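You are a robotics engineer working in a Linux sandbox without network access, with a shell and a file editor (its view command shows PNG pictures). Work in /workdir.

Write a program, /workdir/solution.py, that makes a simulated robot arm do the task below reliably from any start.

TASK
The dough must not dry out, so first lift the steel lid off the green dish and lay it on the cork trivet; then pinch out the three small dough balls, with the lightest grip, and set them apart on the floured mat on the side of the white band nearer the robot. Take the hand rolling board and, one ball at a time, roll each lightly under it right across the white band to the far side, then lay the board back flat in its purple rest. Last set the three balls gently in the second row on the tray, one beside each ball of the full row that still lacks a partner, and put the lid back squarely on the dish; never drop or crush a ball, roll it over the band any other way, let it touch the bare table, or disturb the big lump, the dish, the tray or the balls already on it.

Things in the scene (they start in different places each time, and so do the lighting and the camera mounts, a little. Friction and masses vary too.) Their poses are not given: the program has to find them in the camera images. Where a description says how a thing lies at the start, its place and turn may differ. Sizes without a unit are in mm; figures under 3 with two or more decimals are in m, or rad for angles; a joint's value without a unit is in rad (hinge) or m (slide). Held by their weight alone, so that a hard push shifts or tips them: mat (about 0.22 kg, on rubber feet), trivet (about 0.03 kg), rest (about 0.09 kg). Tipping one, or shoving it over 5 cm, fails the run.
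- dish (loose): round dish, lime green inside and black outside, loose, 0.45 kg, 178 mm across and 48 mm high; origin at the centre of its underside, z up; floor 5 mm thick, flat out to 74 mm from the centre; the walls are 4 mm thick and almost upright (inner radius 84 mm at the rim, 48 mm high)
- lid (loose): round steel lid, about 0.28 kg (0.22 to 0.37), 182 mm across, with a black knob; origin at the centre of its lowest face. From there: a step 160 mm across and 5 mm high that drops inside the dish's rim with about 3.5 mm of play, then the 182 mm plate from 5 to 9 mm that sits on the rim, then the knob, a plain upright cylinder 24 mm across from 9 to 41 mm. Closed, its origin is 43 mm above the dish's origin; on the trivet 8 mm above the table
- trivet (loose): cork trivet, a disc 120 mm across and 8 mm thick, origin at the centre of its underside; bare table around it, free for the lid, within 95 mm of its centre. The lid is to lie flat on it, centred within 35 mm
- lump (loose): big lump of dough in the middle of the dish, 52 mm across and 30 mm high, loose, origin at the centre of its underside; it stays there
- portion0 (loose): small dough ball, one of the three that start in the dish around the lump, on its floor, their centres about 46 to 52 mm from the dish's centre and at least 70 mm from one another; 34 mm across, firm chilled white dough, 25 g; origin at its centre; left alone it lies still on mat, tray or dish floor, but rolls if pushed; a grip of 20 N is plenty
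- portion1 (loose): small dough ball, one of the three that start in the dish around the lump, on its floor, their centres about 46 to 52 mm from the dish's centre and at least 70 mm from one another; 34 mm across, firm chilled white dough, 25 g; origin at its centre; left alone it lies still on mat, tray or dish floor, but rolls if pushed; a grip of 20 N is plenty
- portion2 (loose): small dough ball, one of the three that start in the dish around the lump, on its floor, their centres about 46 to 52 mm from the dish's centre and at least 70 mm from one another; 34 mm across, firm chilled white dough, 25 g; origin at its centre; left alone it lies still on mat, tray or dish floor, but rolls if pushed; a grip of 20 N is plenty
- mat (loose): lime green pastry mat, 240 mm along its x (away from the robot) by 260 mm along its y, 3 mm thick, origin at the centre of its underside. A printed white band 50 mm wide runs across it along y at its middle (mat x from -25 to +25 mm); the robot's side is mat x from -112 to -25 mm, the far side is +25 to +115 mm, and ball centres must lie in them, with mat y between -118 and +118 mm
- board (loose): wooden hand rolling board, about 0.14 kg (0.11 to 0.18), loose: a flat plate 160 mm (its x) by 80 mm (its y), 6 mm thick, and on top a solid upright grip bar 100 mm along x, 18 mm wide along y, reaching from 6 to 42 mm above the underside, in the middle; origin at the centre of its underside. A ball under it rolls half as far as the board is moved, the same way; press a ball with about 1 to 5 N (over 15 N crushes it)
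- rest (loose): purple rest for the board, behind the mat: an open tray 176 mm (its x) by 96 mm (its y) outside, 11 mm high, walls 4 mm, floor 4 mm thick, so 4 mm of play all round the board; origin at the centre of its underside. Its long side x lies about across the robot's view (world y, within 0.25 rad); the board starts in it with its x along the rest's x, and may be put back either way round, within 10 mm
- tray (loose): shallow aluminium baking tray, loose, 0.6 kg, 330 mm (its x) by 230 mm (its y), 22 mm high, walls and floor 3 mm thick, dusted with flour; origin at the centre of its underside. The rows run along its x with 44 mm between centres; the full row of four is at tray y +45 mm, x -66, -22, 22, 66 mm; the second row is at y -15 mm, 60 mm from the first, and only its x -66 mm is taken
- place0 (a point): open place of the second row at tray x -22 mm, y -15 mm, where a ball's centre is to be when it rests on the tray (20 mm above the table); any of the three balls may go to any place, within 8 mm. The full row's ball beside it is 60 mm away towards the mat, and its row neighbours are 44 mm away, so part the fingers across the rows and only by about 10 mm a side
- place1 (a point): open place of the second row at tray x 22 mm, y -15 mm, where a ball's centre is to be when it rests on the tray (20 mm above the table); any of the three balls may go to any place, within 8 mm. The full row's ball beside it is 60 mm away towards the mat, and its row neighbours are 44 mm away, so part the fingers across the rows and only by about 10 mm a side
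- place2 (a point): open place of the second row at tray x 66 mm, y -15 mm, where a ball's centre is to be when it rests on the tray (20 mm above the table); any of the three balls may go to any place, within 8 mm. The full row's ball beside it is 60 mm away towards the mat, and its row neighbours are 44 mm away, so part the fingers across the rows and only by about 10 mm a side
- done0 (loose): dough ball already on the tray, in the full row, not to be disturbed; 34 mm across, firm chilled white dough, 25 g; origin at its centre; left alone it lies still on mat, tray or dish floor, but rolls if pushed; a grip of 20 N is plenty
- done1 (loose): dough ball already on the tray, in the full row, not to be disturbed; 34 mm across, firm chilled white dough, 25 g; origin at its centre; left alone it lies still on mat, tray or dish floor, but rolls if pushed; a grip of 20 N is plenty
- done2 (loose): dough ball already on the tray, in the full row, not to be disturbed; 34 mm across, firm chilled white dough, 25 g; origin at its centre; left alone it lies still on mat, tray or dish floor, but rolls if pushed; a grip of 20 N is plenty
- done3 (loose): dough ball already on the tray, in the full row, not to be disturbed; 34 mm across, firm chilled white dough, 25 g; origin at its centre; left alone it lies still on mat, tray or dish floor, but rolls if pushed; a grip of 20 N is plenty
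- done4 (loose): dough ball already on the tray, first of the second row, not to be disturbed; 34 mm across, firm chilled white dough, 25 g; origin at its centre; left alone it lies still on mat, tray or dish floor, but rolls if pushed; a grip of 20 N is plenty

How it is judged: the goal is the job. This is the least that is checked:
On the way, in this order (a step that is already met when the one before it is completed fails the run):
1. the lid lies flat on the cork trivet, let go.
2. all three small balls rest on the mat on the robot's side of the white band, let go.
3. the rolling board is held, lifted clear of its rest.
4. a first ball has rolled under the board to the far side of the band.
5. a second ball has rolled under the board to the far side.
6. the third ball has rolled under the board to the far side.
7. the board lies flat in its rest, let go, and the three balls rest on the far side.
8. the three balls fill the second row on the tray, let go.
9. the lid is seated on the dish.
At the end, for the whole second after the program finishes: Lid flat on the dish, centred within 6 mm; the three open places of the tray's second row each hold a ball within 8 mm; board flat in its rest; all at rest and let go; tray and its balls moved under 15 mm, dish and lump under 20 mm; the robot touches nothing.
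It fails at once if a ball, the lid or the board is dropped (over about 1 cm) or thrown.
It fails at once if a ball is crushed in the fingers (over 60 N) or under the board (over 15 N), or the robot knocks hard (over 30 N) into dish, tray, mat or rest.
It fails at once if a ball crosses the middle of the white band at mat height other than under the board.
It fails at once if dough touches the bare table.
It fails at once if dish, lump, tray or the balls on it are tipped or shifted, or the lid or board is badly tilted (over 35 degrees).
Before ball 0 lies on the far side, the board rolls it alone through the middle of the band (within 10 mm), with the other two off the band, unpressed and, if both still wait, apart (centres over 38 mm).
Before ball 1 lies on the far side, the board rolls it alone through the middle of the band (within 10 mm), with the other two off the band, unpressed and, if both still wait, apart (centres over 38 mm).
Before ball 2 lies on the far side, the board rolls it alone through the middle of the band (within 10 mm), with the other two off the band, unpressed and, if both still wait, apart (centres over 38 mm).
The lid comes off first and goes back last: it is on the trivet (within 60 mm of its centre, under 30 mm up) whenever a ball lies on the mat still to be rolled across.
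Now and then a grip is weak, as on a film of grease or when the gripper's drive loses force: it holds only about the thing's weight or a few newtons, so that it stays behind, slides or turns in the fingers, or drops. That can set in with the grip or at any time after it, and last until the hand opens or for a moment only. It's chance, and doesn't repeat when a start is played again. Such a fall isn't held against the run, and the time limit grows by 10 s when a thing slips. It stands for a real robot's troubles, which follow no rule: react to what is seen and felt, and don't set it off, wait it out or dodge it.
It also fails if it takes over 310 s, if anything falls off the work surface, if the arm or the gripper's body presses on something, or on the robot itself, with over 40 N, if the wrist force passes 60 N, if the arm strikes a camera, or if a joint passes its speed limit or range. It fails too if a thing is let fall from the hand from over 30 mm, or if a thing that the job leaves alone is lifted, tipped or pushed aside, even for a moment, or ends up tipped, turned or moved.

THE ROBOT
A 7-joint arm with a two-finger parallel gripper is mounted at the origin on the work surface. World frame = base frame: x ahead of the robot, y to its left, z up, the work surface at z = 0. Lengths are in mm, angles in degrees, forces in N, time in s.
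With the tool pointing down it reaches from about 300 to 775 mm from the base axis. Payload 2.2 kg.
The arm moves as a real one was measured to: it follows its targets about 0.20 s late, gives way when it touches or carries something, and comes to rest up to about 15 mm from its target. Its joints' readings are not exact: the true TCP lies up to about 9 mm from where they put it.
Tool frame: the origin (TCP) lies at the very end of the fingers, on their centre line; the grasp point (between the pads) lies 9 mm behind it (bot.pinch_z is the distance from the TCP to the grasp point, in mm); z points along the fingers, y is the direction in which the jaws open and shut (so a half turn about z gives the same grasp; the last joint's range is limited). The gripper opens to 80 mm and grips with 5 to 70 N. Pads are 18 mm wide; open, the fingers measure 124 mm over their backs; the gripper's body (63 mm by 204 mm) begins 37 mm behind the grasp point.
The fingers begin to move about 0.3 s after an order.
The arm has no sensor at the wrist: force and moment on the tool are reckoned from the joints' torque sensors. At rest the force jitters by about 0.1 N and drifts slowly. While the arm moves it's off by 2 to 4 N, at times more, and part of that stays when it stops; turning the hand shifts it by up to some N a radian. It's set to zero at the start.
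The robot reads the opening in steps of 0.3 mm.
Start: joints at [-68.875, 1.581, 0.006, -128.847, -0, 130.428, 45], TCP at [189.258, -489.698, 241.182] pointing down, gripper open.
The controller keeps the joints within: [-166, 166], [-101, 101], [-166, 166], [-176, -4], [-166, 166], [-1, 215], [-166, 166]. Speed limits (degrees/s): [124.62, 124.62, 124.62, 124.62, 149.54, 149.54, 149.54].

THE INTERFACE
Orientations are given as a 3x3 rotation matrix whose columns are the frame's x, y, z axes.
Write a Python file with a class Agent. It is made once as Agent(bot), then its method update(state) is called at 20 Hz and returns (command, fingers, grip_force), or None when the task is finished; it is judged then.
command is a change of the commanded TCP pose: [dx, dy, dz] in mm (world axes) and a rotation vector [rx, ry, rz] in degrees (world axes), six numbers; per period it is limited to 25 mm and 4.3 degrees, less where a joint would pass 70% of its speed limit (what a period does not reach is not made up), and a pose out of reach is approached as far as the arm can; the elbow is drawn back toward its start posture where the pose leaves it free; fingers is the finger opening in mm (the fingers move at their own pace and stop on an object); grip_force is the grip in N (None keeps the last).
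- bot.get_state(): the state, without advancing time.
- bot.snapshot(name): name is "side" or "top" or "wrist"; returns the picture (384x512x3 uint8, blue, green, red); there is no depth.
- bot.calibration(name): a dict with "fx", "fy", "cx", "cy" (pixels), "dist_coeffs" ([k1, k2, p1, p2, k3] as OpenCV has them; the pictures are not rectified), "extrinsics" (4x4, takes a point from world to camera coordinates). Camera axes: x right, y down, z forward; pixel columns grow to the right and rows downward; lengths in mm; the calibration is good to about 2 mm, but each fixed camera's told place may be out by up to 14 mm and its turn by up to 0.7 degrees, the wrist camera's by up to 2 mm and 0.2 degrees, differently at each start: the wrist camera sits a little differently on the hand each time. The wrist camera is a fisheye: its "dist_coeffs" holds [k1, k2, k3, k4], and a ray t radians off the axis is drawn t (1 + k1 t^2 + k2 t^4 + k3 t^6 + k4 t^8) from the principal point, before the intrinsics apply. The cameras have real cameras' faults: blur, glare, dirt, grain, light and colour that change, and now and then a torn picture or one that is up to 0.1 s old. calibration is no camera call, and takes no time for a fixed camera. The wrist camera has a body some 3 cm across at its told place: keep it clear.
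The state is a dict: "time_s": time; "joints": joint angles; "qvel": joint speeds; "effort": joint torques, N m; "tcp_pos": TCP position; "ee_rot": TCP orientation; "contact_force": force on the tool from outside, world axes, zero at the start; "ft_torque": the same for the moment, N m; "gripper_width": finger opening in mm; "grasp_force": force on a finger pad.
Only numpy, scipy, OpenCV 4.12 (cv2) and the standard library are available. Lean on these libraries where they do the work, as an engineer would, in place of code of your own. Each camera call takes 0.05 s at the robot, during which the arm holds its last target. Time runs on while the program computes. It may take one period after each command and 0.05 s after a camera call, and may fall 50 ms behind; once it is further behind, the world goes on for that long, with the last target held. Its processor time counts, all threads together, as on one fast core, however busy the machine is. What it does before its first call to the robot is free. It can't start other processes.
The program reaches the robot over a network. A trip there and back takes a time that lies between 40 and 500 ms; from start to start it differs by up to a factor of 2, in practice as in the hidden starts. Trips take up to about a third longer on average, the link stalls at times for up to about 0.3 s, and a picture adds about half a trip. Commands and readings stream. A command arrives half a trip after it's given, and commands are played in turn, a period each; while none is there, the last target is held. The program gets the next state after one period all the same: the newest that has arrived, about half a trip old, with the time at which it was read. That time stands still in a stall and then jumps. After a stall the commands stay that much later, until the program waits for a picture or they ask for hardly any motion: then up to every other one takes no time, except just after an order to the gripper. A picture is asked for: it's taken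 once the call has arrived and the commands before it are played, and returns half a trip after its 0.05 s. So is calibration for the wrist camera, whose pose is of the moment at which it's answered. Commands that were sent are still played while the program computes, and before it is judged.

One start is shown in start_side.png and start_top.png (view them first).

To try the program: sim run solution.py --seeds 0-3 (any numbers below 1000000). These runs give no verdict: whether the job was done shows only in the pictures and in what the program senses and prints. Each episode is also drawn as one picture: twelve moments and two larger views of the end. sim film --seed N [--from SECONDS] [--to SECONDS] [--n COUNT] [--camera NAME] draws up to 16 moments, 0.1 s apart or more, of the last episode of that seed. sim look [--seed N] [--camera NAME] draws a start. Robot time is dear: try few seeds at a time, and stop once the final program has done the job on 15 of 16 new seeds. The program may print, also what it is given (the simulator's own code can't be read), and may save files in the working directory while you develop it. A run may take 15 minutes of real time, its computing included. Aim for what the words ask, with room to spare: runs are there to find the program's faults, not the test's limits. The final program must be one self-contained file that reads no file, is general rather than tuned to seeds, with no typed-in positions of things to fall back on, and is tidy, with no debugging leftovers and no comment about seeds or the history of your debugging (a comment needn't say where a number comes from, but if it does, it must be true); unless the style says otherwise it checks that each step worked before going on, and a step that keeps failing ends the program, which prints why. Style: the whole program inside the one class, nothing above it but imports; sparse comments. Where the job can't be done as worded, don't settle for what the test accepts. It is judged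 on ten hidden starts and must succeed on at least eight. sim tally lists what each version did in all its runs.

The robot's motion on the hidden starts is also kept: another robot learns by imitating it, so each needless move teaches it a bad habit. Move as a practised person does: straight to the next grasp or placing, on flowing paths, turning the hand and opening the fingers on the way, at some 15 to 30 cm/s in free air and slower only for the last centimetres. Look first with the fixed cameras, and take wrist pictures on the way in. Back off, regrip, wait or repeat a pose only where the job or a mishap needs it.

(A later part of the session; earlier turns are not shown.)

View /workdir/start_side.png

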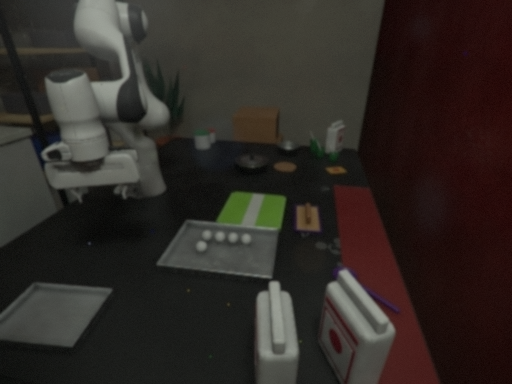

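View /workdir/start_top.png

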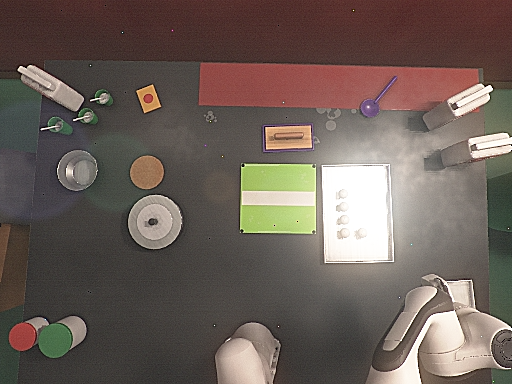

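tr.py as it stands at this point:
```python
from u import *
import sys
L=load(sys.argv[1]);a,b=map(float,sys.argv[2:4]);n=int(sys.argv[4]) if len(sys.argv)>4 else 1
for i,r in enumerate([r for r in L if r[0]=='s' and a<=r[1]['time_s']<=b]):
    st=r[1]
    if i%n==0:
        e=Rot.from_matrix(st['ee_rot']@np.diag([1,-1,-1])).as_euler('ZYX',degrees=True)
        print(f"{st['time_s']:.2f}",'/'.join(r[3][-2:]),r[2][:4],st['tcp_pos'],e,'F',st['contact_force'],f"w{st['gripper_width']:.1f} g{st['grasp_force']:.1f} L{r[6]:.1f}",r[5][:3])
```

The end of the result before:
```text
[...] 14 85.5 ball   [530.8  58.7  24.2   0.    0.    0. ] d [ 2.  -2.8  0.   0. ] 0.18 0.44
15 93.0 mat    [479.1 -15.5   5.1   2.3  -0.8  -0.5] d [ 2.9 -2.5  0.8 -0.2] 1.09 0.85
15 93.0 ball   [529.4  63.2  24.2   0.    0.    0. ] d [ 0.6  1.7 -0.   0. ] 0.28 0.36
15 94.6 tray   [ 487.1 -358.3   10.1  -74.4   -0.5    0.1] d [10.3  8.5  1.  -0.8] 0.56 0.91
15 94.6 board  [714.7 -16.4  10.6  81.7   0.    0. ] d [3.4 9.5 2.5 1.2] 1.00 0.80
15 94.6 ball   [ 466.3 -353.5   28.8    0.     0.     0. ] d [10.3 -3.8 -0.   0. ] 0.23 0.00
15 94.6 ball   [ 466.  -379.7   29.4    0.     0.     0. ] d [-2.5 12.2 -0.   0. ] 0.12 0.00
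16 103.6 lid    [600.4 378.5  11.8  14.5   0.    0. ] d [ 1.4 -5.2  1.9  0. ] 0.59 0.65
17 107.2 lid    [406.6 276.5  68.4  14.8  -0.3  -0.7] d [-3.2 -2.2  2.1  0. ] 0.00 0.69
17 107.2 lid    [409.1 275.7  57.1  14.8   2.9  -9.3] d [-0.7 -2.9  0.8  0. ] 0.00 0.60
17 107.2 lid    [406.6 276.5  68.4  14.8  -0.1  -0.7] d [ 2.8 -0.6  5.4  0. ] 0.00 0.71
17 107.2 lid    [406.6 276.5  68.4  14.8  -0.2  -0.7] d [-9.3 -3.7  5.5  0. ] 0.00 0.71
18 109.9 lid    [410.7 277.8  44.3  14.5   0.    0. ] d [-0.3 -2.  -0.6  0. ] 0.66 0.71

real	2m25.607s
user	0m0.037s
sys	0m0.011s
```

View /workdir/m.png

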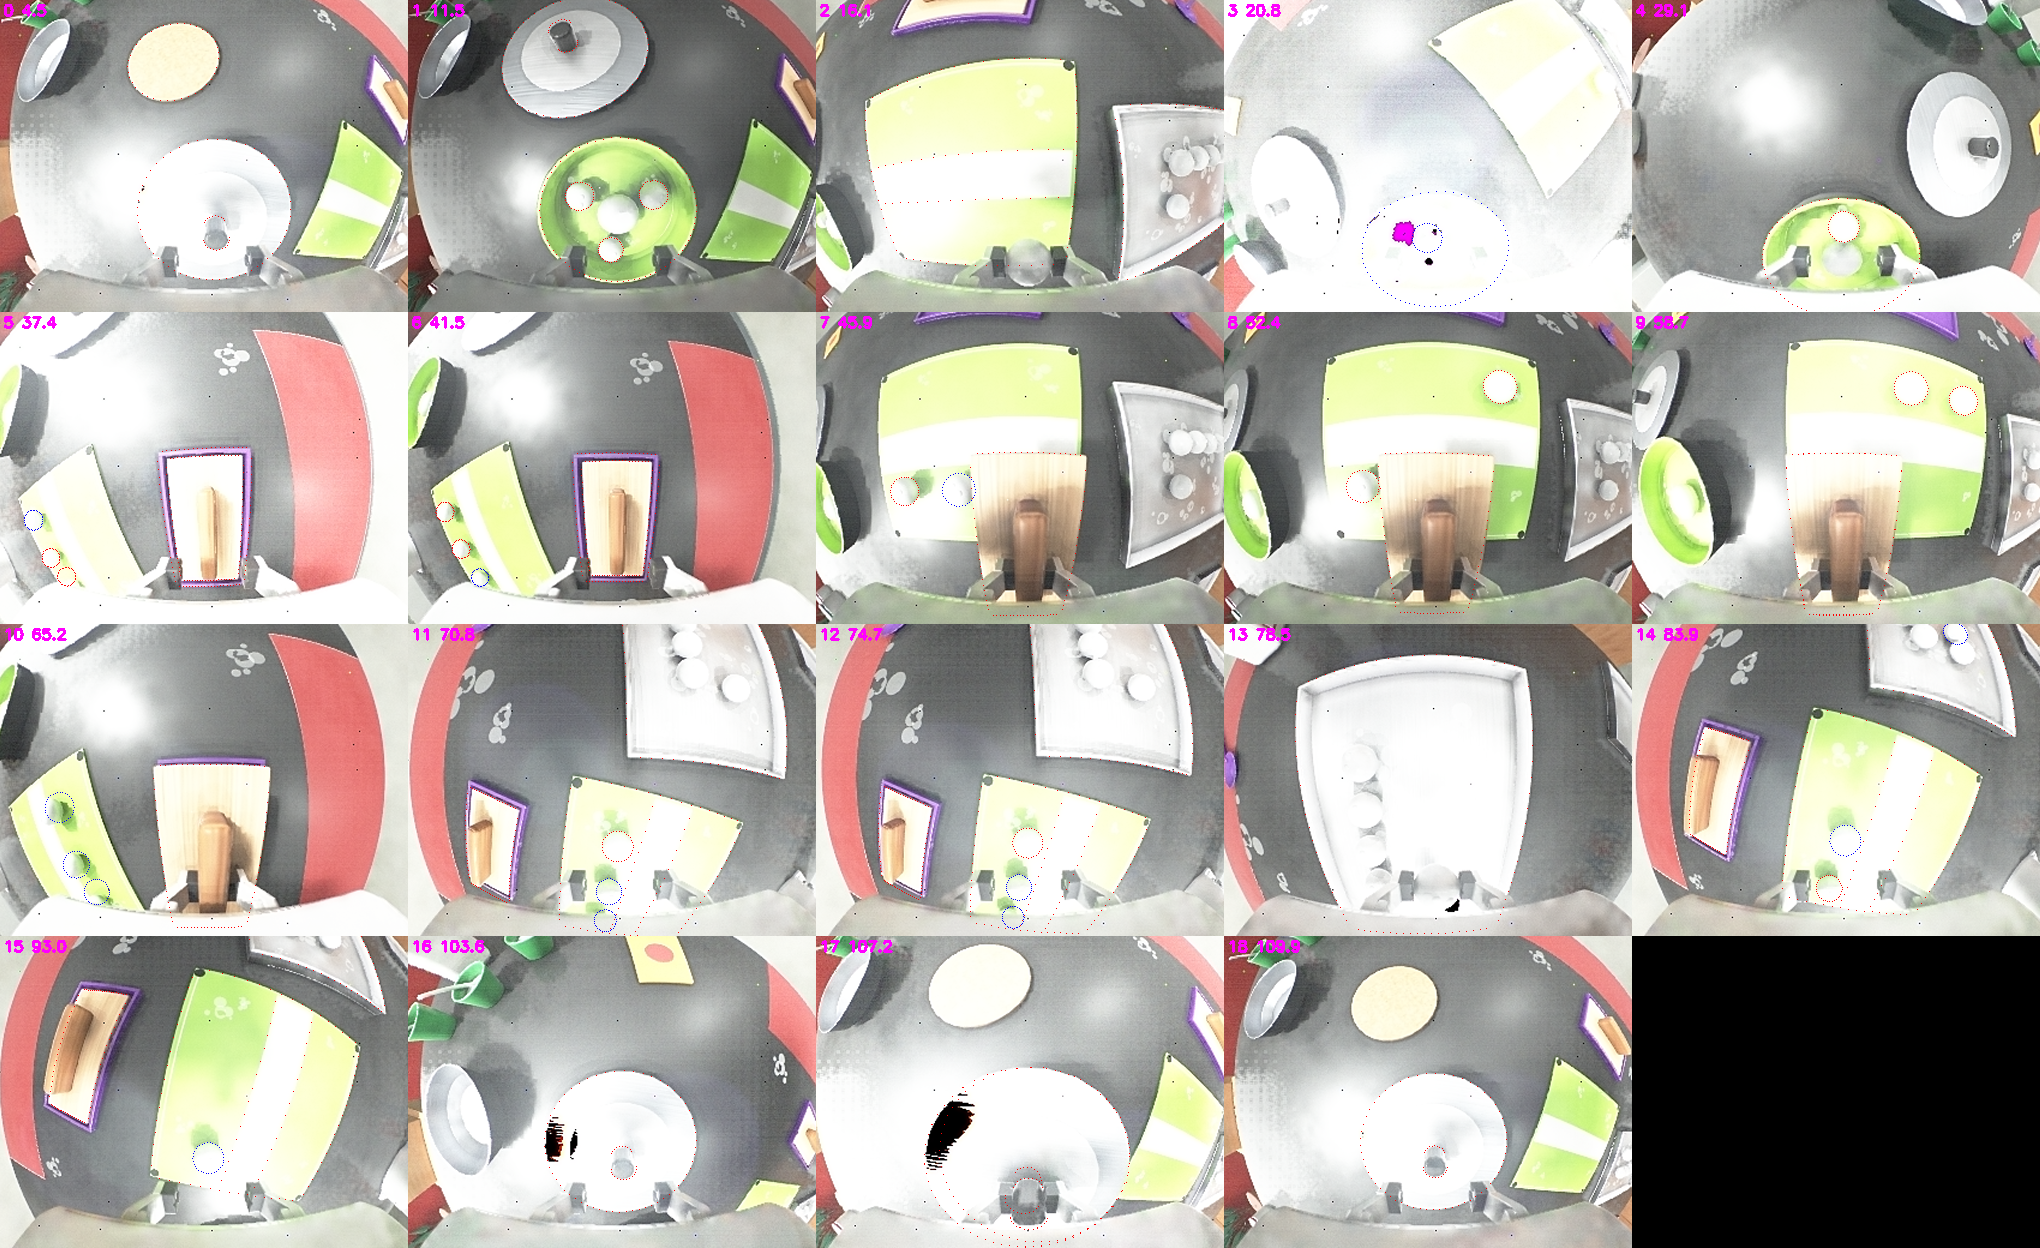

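```bash
cd /workdir; L=$(grep -o 'd/r[0-9]*.pkl' last.txt); python3 tr.py $L 38.6 40.4 2 | cut -c1-170; echo;  python3 tr.py $L 46 51.5 2| cut -c1-170; echo; python3 tr.py $L 72.2 73.8 2| cut -c1-170;echo;  python3 tr.py $L 104.5 109.5 3| cut -c1-170
```

View /workdir/pics/film_5_0.png

```text
38.60 take_board/grasp [712.  -24.4  24.3  80.4] [711.5 -23.   22.8] [80.1 -0.4  0. ] F [-3.8 -8.6 -0.4] w46.1 g0.0 L0.0 [0.4 0.8 3.6]
38.70 take_board/grasp [712.  -24.4  24.3  80.4] [712.5 -23.3  23.7] [80.1 -0.3 -0.1] F [-3.7 -8.3 -0.8] w44.8 g0.0 L0.0 [0.3 0.7 3.6]
38.81 take_board/grasp [712.  -24.4  24.3  80.4] [713.  -23.5  24.2] [80.1 -0.2 -0.2] F [-3.8 -8.4 -1. ] w36.0 g0.0 L0.0 [0.1 0.7 3.6]
38.91 take_board/grasp [712.  -24.4  24.3  80.4] [713.1 -23.6  24.2] [80.2 -0.1 -0.2] F [-3.8 -8.4 -1.1] w26.2 g0.0 L0.0 [-0.   0.6  3.6]
39.01 take_board/grasp [712.  -24.4  24.3  80.4] [713.1 -23.7  24.2] [80.4 -0.1 -0.2] F [-4.1 -8.2 -1.6] w17.6 g59.9 L0.0 [-0.1  0.6  3.6]
39.11 travel/wait [712.  -24.4  24.6  80.4] [713.2 -23.9  24.3] [80.5 -0.1 -0.2] F [-4.  -7.5 -1.3] w17.6 g59.9 L1.4 [-0.2  0.6  3.6]
39.20 recover/touch_down [712.  -24.4  26.   80.4] [713.2 -24.   24.3] [80.5 -0.1 -0.2] F [-4.  -7.5 -0.4] w17.9 g35.5 L1.4 [-0.3  0.6  3.6]
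39.31 recover/touch_down [712.  -24.4  24.8  80.4] [713.2 -24.   24.3] [80.6 -0.  -0.2] F [-3.8 -7.8 -0.7] w17.9 g32.0 L1.4 [-0.4  0.6  3.6]
39.41 recover/touch_down [712.  -24.4  23.4  80.4] [712.9 -24.2  24.7] [80.6  0.  -0.2] F [-3.8 -7.7 -2.2] w17.9 g32.0 L1.4 [-0.4  0.6  3.6]
39.51 recover/touch_down [712.  -24.4  22.   80.4] [712.8 -24.4  24.7] [80.6  0.1 -0.1] F [-3.9 -7.7 -2.4] w17.9 g32.0 L1.4 [-0.4  0.6  3.6]
39.61 recover/touch_down [712.  -24.4  20.6  80.4] [712.8 -24.6  24.7] [80.6  0.1 -0.2] F [-3.6 -7.4 -1.8] w17.9 g32.0 L1.4 [-0.5  0.6  3.6]
39.71 recover/touch_down [712.  -24.4  19.2  80.4] [712.8 -24.8  24.6] [80.6  0.2 -0.1] F [-3.6 -7.4 -1.8] w17.9 g32.0 L1.4 [-0.5  0.6  3.6]
39.81 recover/release [712.  -24.4  23.5  80.4] [712.7 -24.8  24.5] [80.6  0.2 -0.1] F [-3.9 -7.4 -0.6] w17.9 g32.0 L0.0 [-0.5  0.6  3.6]
39.91 recover/release [712.  -24.4  23.5  80.4] [712.7 -24.8  24.5] [80.6  0.2 -0.1] F [-4.  -7.4 -0. ] w17.9 g32.0 L0.0 [-0.5  0.6  3.6]
40.01 recover/release [712.  -24.4  23.5  80.4] [712.7 -24.8  24.5] [80.6  0.3 -0.2] F [-3.8 -7.4 -0.6] w17.9 g32.0 L0.0 [-0.6  0.6  3.6]
40.11 recover/release [712.  -24.4  23.5  80.4] [712.7 -24.8  24.5] [80.7  0.3 -0.2] F [-3.9 -7.3 -0.4] w17.9 g32.0 L0.0 [-0.6  0.6  3.6]
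40.21 recover/release [712.  -24.4  23.5  80.4] [712.7 -24.9  24.5] [80.7  0.3 -0.2] F [-3.6 -7.4 -0.5] w23.3 g0.0 L0.0 [-0.6  0.6  3.6]
40.31 recover/release [712.  -24.4  23.5  80.4] [712.7 -24.9  24.5] [80.7  0.3 -0.2] F [-3.6 -7.5 -0.6] w32.6 g0.0 L0.0 [-0.7  0.6  3.6]

46.02 roll_balls/touch_down [379.  -88.9  76.2   2.5] [377.6 -87.9  77.5] [ 2.  -0.5 -0.1] F [-5.4 -1.4 -1.9] w17.6 g59.9 L1.4 [ 0.1 -0.3  1.9]
46.11 roll_balls/touch_down [379.  -89.   71.3   2.5] [377.6 -88.1  77.5] [ 2.1 -0.5 -0.2] F [-5.5 -1.5 -1.9] w17.6 g59.9 L1.4 [ 0.3 -0.4  1.9]
46.22 roll_balls/touch_down [379.1 -89.   65.5   2.5] [377.7 -88.1  77.4] [ 2.1 -0.5 -0.2] F [-5.4 -1.6 -1.5] w17.6 g59.9 L1.4 [ 0.4 -0.5  1.9]
46.32 roll_balls/touch_down [379.1 -89.   62.2   2.5] [378.2 -88.1  75.8] [ 2.2 -0.5 -0.2] F [-6.  -1.7 -1.1] w17.6 g59.9 L1.4 [ 0.5 -0.6  1.9]
46.42 roll_balls/touch_down [379.1 -89.   60.2   2.5] [379.2 -88.7  71.9] [ 2.4 -0.5 -0.4] F [-6.5 -1.8 -1.6] w17.6 g59.9 L1.4 [ 0.5 -0.6  1.9]
46.52 roll_balls/touch_down [379.1 -89.   58.5   2.5] [379.5 -89.6  66.8] [ 2.5 -0.4 -0.5] F [-6.4 -2.1 -1.9] w17.6 g59.9 L1.4 [ 0.4 -0.5  1.9]
46.62 roll_balls/touch_down [379.1 -89.   57.    2.5] [379.2 -90.2  62.4] [ 2.6 -0.3 -0.6] F [-5.6 -2.5 -1.4] w17.6 g59.9 L1.4 [ 0.4 -0.3  1.9]
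46.72 roll_balls/touch_down [379.1 -89.   55.6   2.5] [379.1 -90.5  59.4] [ 2.7 -0.2 -0.6] F [-5.7 -2.6 -1.5] w17.6 g59.9 L1.4 [ 0.4 -0.1  1.9]
46.82 roll_balls/touch_down [379.1 -89.   54.2   2.5] [379.2 -90.4  57.4] [ 2.7 -0.2 -0.6] F [-5.3 -2.4 -1.3] w17.6 g59.9 L1.4 [0.4 0.  1.9]
46.92 roll_balls/touch_down [379.1 -89.   52.8   2.5] [379.3 -90.3  56.1] [ 2.7 -0.2 -0.6] F [-5.4 -2.3 -1.1] w17.6 g59.9 L1.4 [0.4 0.1 1.9]
47.02 roll_balls/touch_down [379.1 -89.   51.4   2.5] [379.4 -90.1  54.9] [ 2.8 -0.2 -0.6] F [-5.5 -2.2 -1.3] w17.6 g59.9 L1.4 [0.4 0.1 1.9]
47.12 roll_balls/touch_down [379.1 -89.   50.    2.5] [379.4 -89.9  53.7] [ 2.8 -0.2 -0.6] F [-5.3 -2.1 -1.2] w17.6 g59.9 L1.4 [0.4 0.1 1.9]
47.22 roll_balls/roll [379.1 -89.   51.7   2.5] [379.7 -89.9  52.7] [ 2.8 -0.3 -0.6] F [-5.8 -1.6  0.9] w17.6 g59.9 L-1.8 [0.4 0.2 1.9]
47.32 roll_balls/roll [379.1 -89.   51.7   2.5] [380.8 -90.1  52.5] [ 2.8 -0.5 -0.6] F [-6.1 -1.7  1.1] w17.6 g59.9 L-2.0 [0.3 0.2 1.9]
47.42 roll_balls/roll [379.1 -89.   51.7   2.5] [381.2 -90.1  52.5] [ 2.7 -0.6 -0.6] F [-6.  -1.8  0.4] w17.6 g59.9 L-2.1 [0.1 0.3 1.9]
47.52 roll_balls/roll [380.  -89.   51.7   2.5] [381.  -90.   52.5] [ 2.7 -0.5 -0.6] F [-5.7 -2.1  0.5] w17.6 g59.9 L-2.4 [0.  0.3 1.9]
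47.62 roll_balls/roll [382.9 -88.9  51.7   2.5] [380.8 -90.   52.5] [ 2.7 -0.5 -0.6] F [-5.7 -2.   1. ] w17.6 g59.9 L-2.6 [-0.1  0.4  1.9]
47.72 roll_balls/roll [388.5 -88.6  51.7   2.5] [380.6 -89.9  52.4] [ 2.7 -0.5 -0.5] F [-5.9 -2.   1.8] w17.6 g59.9 L-2.7 [-0.2  0.4  1.9]
47.82 roll_balls/roll [396.7 -88.3  51.8   2.5] [380.9 -89.7  52.3] [ 2.8 -0.4 -0.5] F [-6.4 -2.2  2.7] w17.6 g59.9 L-2.7 [-0.2  0.4  1.9]
47.92 roll_balls/roll [406.3 -87.8  51.8   2.5] [384.  -89.1  52.1] [ 2.7 -0.5 -0.5] F [-6.2 -2.   3.4] w17.6 g59.9 L-2.4 [-0.2  0.5  1.9]
48.01 roll_balls/roll [416.2 -87.4  51.9   2.5] [389.5 -87.9  52.1] [ 2.7 -0.5 -0.5] F [-6.  -2.2  2.6] w17.6 g59.9 L-2.1 [-0.2  0.4  1.9]
48.12 roll_balls/roll [426.1 -87.   51.9   2.5] [398.4 -86.7  52.2] [ 2.7 -0.5 -0.5] F [-7.2 -2.3  1.8] w17.6 g59.9 L-2.0 [-0.2  0.4  1.9]
48.22 roll_balls/roll [436.  -86.5  52.    2.5] [407.9 -85.9  52.2] [ 2.6 -0.5 -0.4] F [-7.  -2.5  1.9] w17.6 g59.9 L-2.0 [-0.2  0.3  1.9]
48.32 roll_balls/roll [445.9 -86.1  52.1   2.5] [417.9 -85.3  52.2] [ 2.6 -0.5 -0.4] F [-7.3 -3.1  2.2] w17.6 g59.9 L-1.9 [-0.2  0.3  1.9]
48.41 roll_balls/roll [455.8 -85.7  52.1   2.5] [427.1 -84.9  52.3] [ 2.5 -0.5 -0.3] F [-6.2 -1.8  1.8] w17.6 g59.9 L-1.8 [-0.2  0.2  1.9]
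48.52 roll_balls/roll [465.7 -85.2  52.2   2.5] [437.9 -84.4  52.3] [ 2.5 -0.6 -0.3] F [-6.4 -2.3  2.5] w17.6 g59.9 L-1.7 [-0.2  0.1  1.9]
48.62 roll_balls/roll [475.6 -84.8  52.2   2.5] [447.8 -83.9  52.3] [ 2.5 -0.6 -0.2] F [-6.8 -2.3  1.7] w17.6 g59.9 L-1.6 [-0.2  0.1  1.9]
48.72 roll_balls/roll [485.5 -84.4  52.3   2.5] [457.6 -83.5  52.3] [ 2.4 -0.6 -0.1] F [-6.1 -1.6  2.2] w17.6 g59.9 L-1.6 [-0.2  0.   1.9]
48.82 roll_balls/roll [495.4 -83.9  52.3   2.5] [467.4 -83.2  52.3] [ 2.4 -0.6 -0.1] F [-6.2 -1.3  2. ] w17.6 g59.9 L-1.5 [-0.2 -0.1  1.9]
48.92 roll_balls/roll [505.2 -83.5  52.4   2.5] [477.2 -82.8  52.3] [ 2.3 -0.6 -0. ] F [-6.1 -1.1  1.4] w17.6 g59.9 L-1.5 [-0.2 -0.1  1.9]
49.02 roll_balls/roll [515.1 -83.1  52.5   2.5] [487.  -82.5  52.3] [ 2.3 -0.6  0. ] F [-6.1 -1.4  2.1] w17.6 g59.9 L-1.5 [-0.2 -0.2  1.9]
49.12 roll_balls/roll [525.  -82.6  52.5   2.5] [496.8 -82.3  52.3] [ 2.3 -0.5  0.1] F [-6.8 -2.1  2.3] w17.6 g59.9 L-1.4 [-0.2 -0.2  1.9]
49.22 roll_balls/roll [534.9 -82.2  52.6   2.5] [506.6 -82.2  52.3] [ 2.4 -0.5  0.1] F [-7.2 -1.4  2. ] w17.6 g59.9 L-1.3 [-0.2 -0.2  1.9]
49.32 roll_balls/roll [544.8 -81.8  52.6   2.5] [516.4 -82.1  52.3] [ 2.4 -0.5  0. ] F [-6.4 -1.7  2.1] w17.6 g59.9 L-1.3 [-0.2 -0.3  1.9]
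49.42 roll_balls/roll [554.7 -81.3  52.7   2.5] [526.1 -82.   52.2] [ 2.4 -0.5  0. ] F [-6.  -2.2  1.5] w17.6 g59.9 L-1.3 [-0.2 -0.3  1.9]
49.52 roll_balls/roll [564.6 -80.9  52.8   2.5] [535.9 -82.   52.2] [ 2.5 -0.4 -0. ] F [-6.7 -1.9  0.6] w17.6 g59.9 L-1.4 [-0.2 -0.3  1.9]
49.62 roll_balls/roll [573.6 -80.5  52.8   2.5] [545.6 -81.9  52.2] [ 2.5 -0.4 -0. ] F [-6.3 -2.2  0.1] w17.6 g59.9 L-1.6 [-0.2 -0.3  1.9]
49.72 roll_balls/roll [580.6 -80.2  52.8   2.5] [555.3 -81.8  52.1] [ 2.5 -0.4 -0.1] F [-5.9 -2.   0.6] w17.6 g59.9 L-1.9 [-0.2 -0.3  1.9]
49.82 roll_balls/roll [584.9 -80.   52.9   2.5] [564.8 -81.6  52. ] [ 2.6 -0.4 -0.1] F [-6.  -2.3  1.6] w17.6 g59.9 L-2.1 [-0.2 -0.3  1.9]
49.92 roll_balls/roll [586.6 -79.9  52.9   2.5] [573.3 -81.1  51.9] [ 2.6 -0.3 -0.1] F [-6.  -3.4  1.7] w17.6 g59.9 L-2.1 [-0.2 -0.2  1.9]
50.02 roll_balls/roll [586.9 -79.9  52.9   2.5] [579.7 -80.7  51.8] [ 2.6 -0.3 -0.1] F [-5.6 -2.8  2.5] w17.6 g59.9 L-2.1 [-0.2 -0.2  1.9]
50.12 roll_balls/roll [586.9 -79.9  52.9   2.5] [583.6 -80.4  51.7] [ 2.6 -0.3 -0.1] F [-5.  -2.6  2.1] w17.6 g59.9 L-2.0 [-0.2 -0.2  1.9]
50.22 roll_balls/roll [586.9 -79.9  52.9   2.5] [585.4 -80.3  51.7] [ 2.6 -0.3 -0.2] F [-5.7 -2.5  1.7] w17.6 g59.9 L-1.9 [-0.2 -0.2  1.9]
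50.32 travel/wait [586.9 -79.9  53.2   2.5] [585.8 -80.3  51.7] [ 2.6 -0.3 -0.2] F [-5.5 -2.5  1.7] w17.6 g59.9 L1.4 [-0.2 -0.2  2. ]
50.42 travel/wait [586.9 -79.9  59.1   2.5] [585.8 -80.2  51.7] [ 2.6 -0.3 -0.2] F [-5.7 -2.6  1.5] w17.6 g59.9 L1.4 [-0.1 -0.2  2.2]
50.52 travel/wait [586.2 -79.7  70.4   2.5] [585.9 -80.2  51.8] [ 2.6 -0.3 -0.2] F [-5.6 -2.4  1.2] w17.6 g59.9 L1.4 [ 0.1 -0.2  2.4]
50.62 settle/finish [581.8 -78.4  76.4   2.5] [586.  -80.2  52.6] [ 2.6 -0.3 -0.3] F [-5.6 -2.3 -2.5] w17.6 g59.9 L1.4 [ 0.2 -0.2  2.4]
50.72 settle/finish [571.2 -75.3  76.7   2.5] [585.9 -80.2  56.5] [ 2.6 -0.2 -0.3] F [-5.  -2.8 -3.4] w17.6 g59.9 L1.4 [ 0.3 -0.2  2.4]
50.73 settle/finish [553.7 -70.   76.7   2.5] [585.9 -80.2  57.7] [ 2.6 -0.2 -0.3] F [-5.  -2.7 -3.5] w17.6 g59.9 L1.4 [ 0.3 -0.2  2.4]
50.92 settle/finish [531.  -63.3  76.7   2.5] [583.2 -79.8  73.5] [ 2.6 -0.8 -0.5] F [-5.2 -2.1 -2.5] w17.6 g59.9 L1.4 [ 0.4 -0.2  2.4]
51.02 settle/finish [506.2 -55.9  76.7   2.5] [578.9 -79.1  78.3] [ 2.6 -0.9 -0.5] F [-4.5 -2.9 -2. ] w17.6 g59.9 L1.4 [ 0.4 -0.1  2.3]
51.11 settle/finish [481.3 -48.5  76.7   2.5] [571.9 -77.8  79.6] [ 2.5 -0.6 -0.4] F [-4.2 -3.4 -2.3] w17.6 g59.9 L1.4 [ 0.4 -0.1  2.2]
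51.22 settle/finish [456.5 -41.   76.7   2.5] [556.6 -74.   78.8] [ 2.5 -0.4 -0.4] F [-3.6 -2.4 -1.6] w17.6 g59.9 L1.4 [0.5 0.  2.1]
51.32 settle/finish [431.7 -33.7  76.7   2.5] [536.2 -68.1  77.6] [ 2.4 -0.2 -0.5] F [-3.9 -2.  -2.5] w17.6 g59.9 L1.4 [0.3 0.3 2.1]
51.42 settle/finish [409.  -26.9  76.7   2.5] [512.3 -60.4  76.9] [ 2.4  0.  -0.5] F [-4.6 -2.1 -2.4] w17.6 g59.9 L1.4 [0.3 0.4 2.1]

72.22 take_ball/grasp [533.5 -81.8  17.  -75.4] [533.8 -82.8  16.3] [-74.8   0.    0.1] F [ 0.7  0.  -0.7] w42.0 g0.0 L0.0 [0.3 0.3 4.2]
72.32 take_ball/grasp [533.5 -81.8  17.  -75.4] [533.8 -83.   16.3] [-74.7  -0.1  -0. ] F [ 0.4  0.3 -0.4] w33.4 g5.0 L0.0 [0.3 0.4 4.2]
72.41 travel/wait [533.5 -81.8  17.2 -75.4] [533.9 -82.8  16.3] [-75.   -0.2  -0.1] F [ 0.3 -0.2 -0.4] w33.4 g5.0 L0.2 [0.3 0.5 4.2]
72.52 recover/touch_down [533.5 -81.8  18.3 -75.4] [533.8 -82.5  16.2] [-75.3  -0.3  -0.2] F [ 0.7 -0.2 -0.8] w33.7 g2.5 L0.2 [0.3 0.5 4.3]
72.62 recover/touch_down [533.5 -81.8  17.1 -75.4] [533.8 -81.9  16. ] [-75.4  -0.2  -0.2] F [ 0.8 -0.4 -0.6] w33.7 g2.0 L0.2 [0.3 0.5 4.3]
72.72 recover/touch_down [533.5 -81.8  15.7 -75.4] [534.1 -81.4  16.4] [-75.5  -0.2  -0.2] F [ 0.7 -0.4 -0.7] w33.7 g2.0 L0.2 [0.3 0.5 4.3]
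72.82 recover/touch_down [533.5 -81.8  14.3 -75.4] [534.3 -80.9  16.4] [-75.4  -0.1  -0.1] F [ 0.5 -0.5 -0.5] w33.7 g2.0 L0.2 [0.2 0.5 4.3]
72.92 recover/touch_down [533.5 -81.8  12.9 -75.4] [534.4 -80.9  16.2] [-75.4   0.   -0. ] F [ 0.2 -0.2 -0.6] w33.7 g2.0 L0.2 [0.2 0.4 4.3]
73.02 recover/touch_down [533.5 -81.8  11.5 -75.4] [534.5 -81.   16. ] [-75.4   0.2   0.1] F [ 0.5 -0.2 -0.8] w33.7 g2.0 L0.2 [0.1 0.4 4.3]
73.11 recover/release [533.5 -81.8  14.9 -75.4] [534.7 -81.1  15.8] [-75.4   0.3   0.2] F [ 0.5 -0.2 -0.3] w33.7 g2.0 L0.0 [0.1 0.4 4.3]
73.22 recover/release [533.5 -81.8  14.9 -75.4] [534.6 -81.4  15.2] [-75.3   0.4   0.3] F [ 0.6  0.  -0.8] w33.7 g2.0 L0.0 [0.  0.3 4.3]
73.32 recover/release [533.5 -81.8  14.9 -75.4] [534.5 -82.1  15.3] [-75.2   0.3   0.2] F [ 0.4 -0.2 -0.5] w33.7 g2.0 L0.0 [-0.   0.3  4.3]
73.41 recover/release [533.5 -81.8  14.9 -75.4] [534.5 -82.1  15.3] [-75.1   0.2   0.2] F [ 0.3 -0.2 -0.7] w33.7 g2.0 L0.0 [-0.1  0.4  4.3]
73.52 recover/release [533.5 -81.8  14.9 -75.4] [534.5 -81.8  15.2] [-75.1   0.2   0.1] F [ 0.3 -0.2 -0.6] w39.1 g0.0 L0.0 [-0.1  0.4  4.3]
73.62 travel/wait [533.5 -81.8  15.1 -75.4] [534.5 -81.6  15.2] [-75.1   0.2   0.1] F [ 0.2 -0.4 -0.6] w46.6 g0.0 L0.0 [-0.2  0.4  4.3]
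73.72 travel/wait [533.5 -81.8  19.7 -75.4] [534.5 -81.6  15.1] [-75.1   0.2   0.1] F [ 0.3 -0.4 -0.6] w47.9 g0.0 L0.0 [-0.3  0.4  4.3]

104.53 take_lid/grasp [600.4 378.5  28.8  14.5] [599.4 376.3  26.2] [14.1 -0.1 -0.7] F [-4.2 -3.4 -0.8] w52.1 g0.0 L0.0 [-0.5  2.2  2.7]
104.67 take_lid/grasp [600.4 378.5  28.8  14.5] [599.6 377.8  25.6] [13.8 -0.1 -0.5] F [-4.5 -4.  -0.7] w52.1 g0.0 L0.0 [-0.3  2.3  3.7]
104.83 take_lid/grasp [600.4 378.5  28.8  14.5] [600.5 379.3  27.2] [14.3 -0.1  0. ] F [-5.3 -3.7 -0.9] w50.2 g0.0 L0.0 [-0.3  2.1  3.8]
104.97 take_lid/grasp [600.4 378.5  28.8  14.5] [601.1 379.5  27.8] [14.7 -0.1  0.4] F [-5.5 -4.1 -1. ] w37.0 g0.0 L0.0 [-0.5  1.8  3.9]
105.12 take_lid/grasp [600.4 378.5  28.8  14.5] [601.3 379.4  27.8] [14.7 -0.   0.5] F [-6.3 -3.4  0.2] w23.3 g39.9 L0.0 [-0.6  1.8  3.9]
105.28 travel/wait [600.4 378.5  30.4  14.5] [601.3 379.4  27.9] [14.6 -0.1  0.3] F [-6.1 -4.4  1. ] w23.3 g39.8 L2.8 [-0.7  1.7  4.1]
105.42 travel/wait [600.4 378.5  47.4  14.5] [601.3 379.4  28. ] [14.5 -0.1  0.1] F [-5.5 -3.9 -0.8] w23.3 g39.8 L2.8 [-0.9  1.6  4.2]
105.58 travel/wait [600.3 378.5  73.2  14.5] [600.4 379.   29.7] [14.3  0.1 -0. ] F [-4.9 -3.6 -5.2] w23.3 g39.8 L2.8 [-0.9  1.5  4.2]
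105.72 settle/finish [595.7 376.1  83.7  14.5] [599.2 379.   43.3] [14.3  0.5  0.3] F [-5.4 -2.8 -5.7] w23.3 g39.8 L2.8 [-0.7  1.5  4.2]
105.88 settle/finish [578.4 367.1  83.9  14.5] [600.3 380.   69.5] [14.5  0.4  0.6] F [-5.4 -2.2 -3.3] w23.3 g39.8 L2.8 [-0.7  1.4  4.2]
106.03 settle/finish [547.8 351.1  83.9  14.5] [595.5 377.4  87.5] [14.4 -0.1  0.7] F [-4.2 -1.4 -3.1] w23.3 g39.8 L2.8 [-0.7  1.2  3.9]
106.17 settle/finish [511.7 332.3  83.9  14.5] [575.6 366.3  89.6] [14.5  0.3  0.4] F [-4.3 -1.6 -3.3] w23.3 g39.8 L2.8 [-0.7  1.1  3. ]
106.33 settle/finish [475.5 313.4  83.9  14.5] [544.1 349.9  86.3] [14.9  0.6  0.1] F [-5.  -2.2 -3.3] w23.3 g39.8 L2.8 [-0.7  1.1  2.8]
106.47 settle/finish [442.  296.   83.9  14.5] [508.1 331.6  84.6] [15.   0.8  0.1] F [-5.4 -2.9 -3.3] w23.3 g39.8 L2.8 [-0.7  1.1  2.8]
106.62 settle/finish [419.8 284.4  83.9  14.5] [472.  312.8  84.8] [15.   0.8  0.2] F [-6.1 -2.7 -3.1] w23.3 g39.8 L2.8 [-0.6  1.1  2.8]
106.78 settle/finish [411.6 280.1  83.9  14.5] [440.  295.7  85.1] [14.9  0.7  0.1] F [-6.2 -2.7 -4.1] w23.3 g39.8 L2.8 [-0.6  1.1  2.7]
106.92 hover/settle [411.  279.8  83.9  14.5] [418.6 284.3  84.6] [14.9  0.6  0.1] F [-6.2 -3.1 -3.6] w23.3 g39.8 L2.8 [-0.6  1.   2.7]
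107.08 close_dish/touch_down [411.  279.8  83.9  14.5] [410.4 279.6  83.8] [14.8  0.4  0. ] F [-5.8 -3.2 -3.6] w23.3 g39.8 L2.8 [-0.5  1.2  2.7]
107.38 close_dish/touch_down [412.7 280.8  80.5  14.5] [410.4 278.5  83.4] [14.7  0.2 -0. ] F [-5.1 -3.1 -3.7] w23.3 g39.8 L2.8 [-0.4  1.5  2.8]
107.53 close_dish/touch_down [414.4 281.8  70.4  14.5] [410.5 278.7  83.4] [14.6  0.2  0.1] F [-5.6 -3.3 -3.3] w23.3 g39.8 L2.8 [-0.4  1.7  2.8]
107.67 close_dish/touch_down [414.4 281.8  65.9  14.5] [412.8 280.6  80.7] [14.5  0.2  0.5] F [-6.7 -3.2 -2.5] w23.3 g39.8 L2.8 [-0.4  1.7  2.9]
107.83 close_dish/touch_down [414.4 281.8  63.2  14.5] [414.  282.1  72.6] [14.4  0.3  0.7] F [-6.1 -3.5 -2.8] w23.3 g39.8 L2.8 [-0.4  1.6  2.9]
107.97 close_dish/touch_down [414.4 281.8  61.1  14.5] [413.7 281.8  65.5] [14.4  0.4  0.7] F [-5.7 -4.  -2.2] w23.3 g39.8 L2.8 [-0.3  1.6  2.9]
108.12 close_dish/touch_down [414.4 281.8  59.   14.5] [414.2 281.2  62.1] [14.3  0.4  0.7] F [-5.9 -4.1 -2.1] w23.3 g39.8 L2.8 [-0.3  1.7  2.9]
108.28 close_dish/release [414.4 281.8  60.8  14.5] [414.8 281.7  61.7] [14.4  0.3  0.7] F [-6.8 -4.1 -0.8] w23.3 g39.8 L0.0 [-0.3  1.7  2.9]
108.42 close_dish/release [414.4 281.8  60.8  14.5] [414.9 281.9  61.7] [14.4  0.2  0.6] F [-7.2 -4.1  0. ] w23.3 g39.8 L0.0 [-0.3  1.7  2.9]
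108.58 close_dish/release [414.4 281.8  60.8  14.5] [414.9 281.9  61.7] [14.4  0.2  0.6] F [-7.1 -4.   0.4] w23.3 g39.8 L0.0 [-0.3  1.7  2.9]
108.72 close_dish/release [414.4 281.8  60.8  14.5] [415.  281.8  61.7] [14.4  0.2  0.6] F [-6.5 -3.9  1.4] w33.2 g0.0 L0.0 [-0.3  1.7  2.9]
108.88 close_dish/release [414.4 281.8  60.8  14.5] [415.1 281.5  61.6] [14.4  0.2  0.6] F [-6.6 -4.   1.2] w47.9 g0.0 L0.0 [-0.4  1.7  2.9]
109.03 settle/finish [413.5 281.3  65.9  14.5] [415.2 281.5  61.6] [14.4  0.2  0.5] F [-6.7 -4.   1.2] w51.8 g0.0 L0.0 [-0.5  1.7  2.7]
109.17 settle/finish [411.3 280.   88.8  14.5] [415.1 281.4  61.6] [14.4  0.2  0.5] F [-6.6 -4.   0.9] w52.1 g0.0 L0.0 [-0.6  1.8  2.6]
109.33 settle/finish [411.  279.8 111.8  14.5] [413.2 279.9  66.1] [14.5  0.4  0.1] F [-5.7 -3.4 -1.6] w52.1 g0.0 L0.0 [-0.6  2.   2.6]
109.47 settle/finish [411.  279.8 116.9  14.5] [411.3 280.1  85.5] [14.7  0.4 -0.2] F [-6.8 -2.9 -1.3] w52.1 g0.0 L0.0 [-0.6  2.1  2.6]
```

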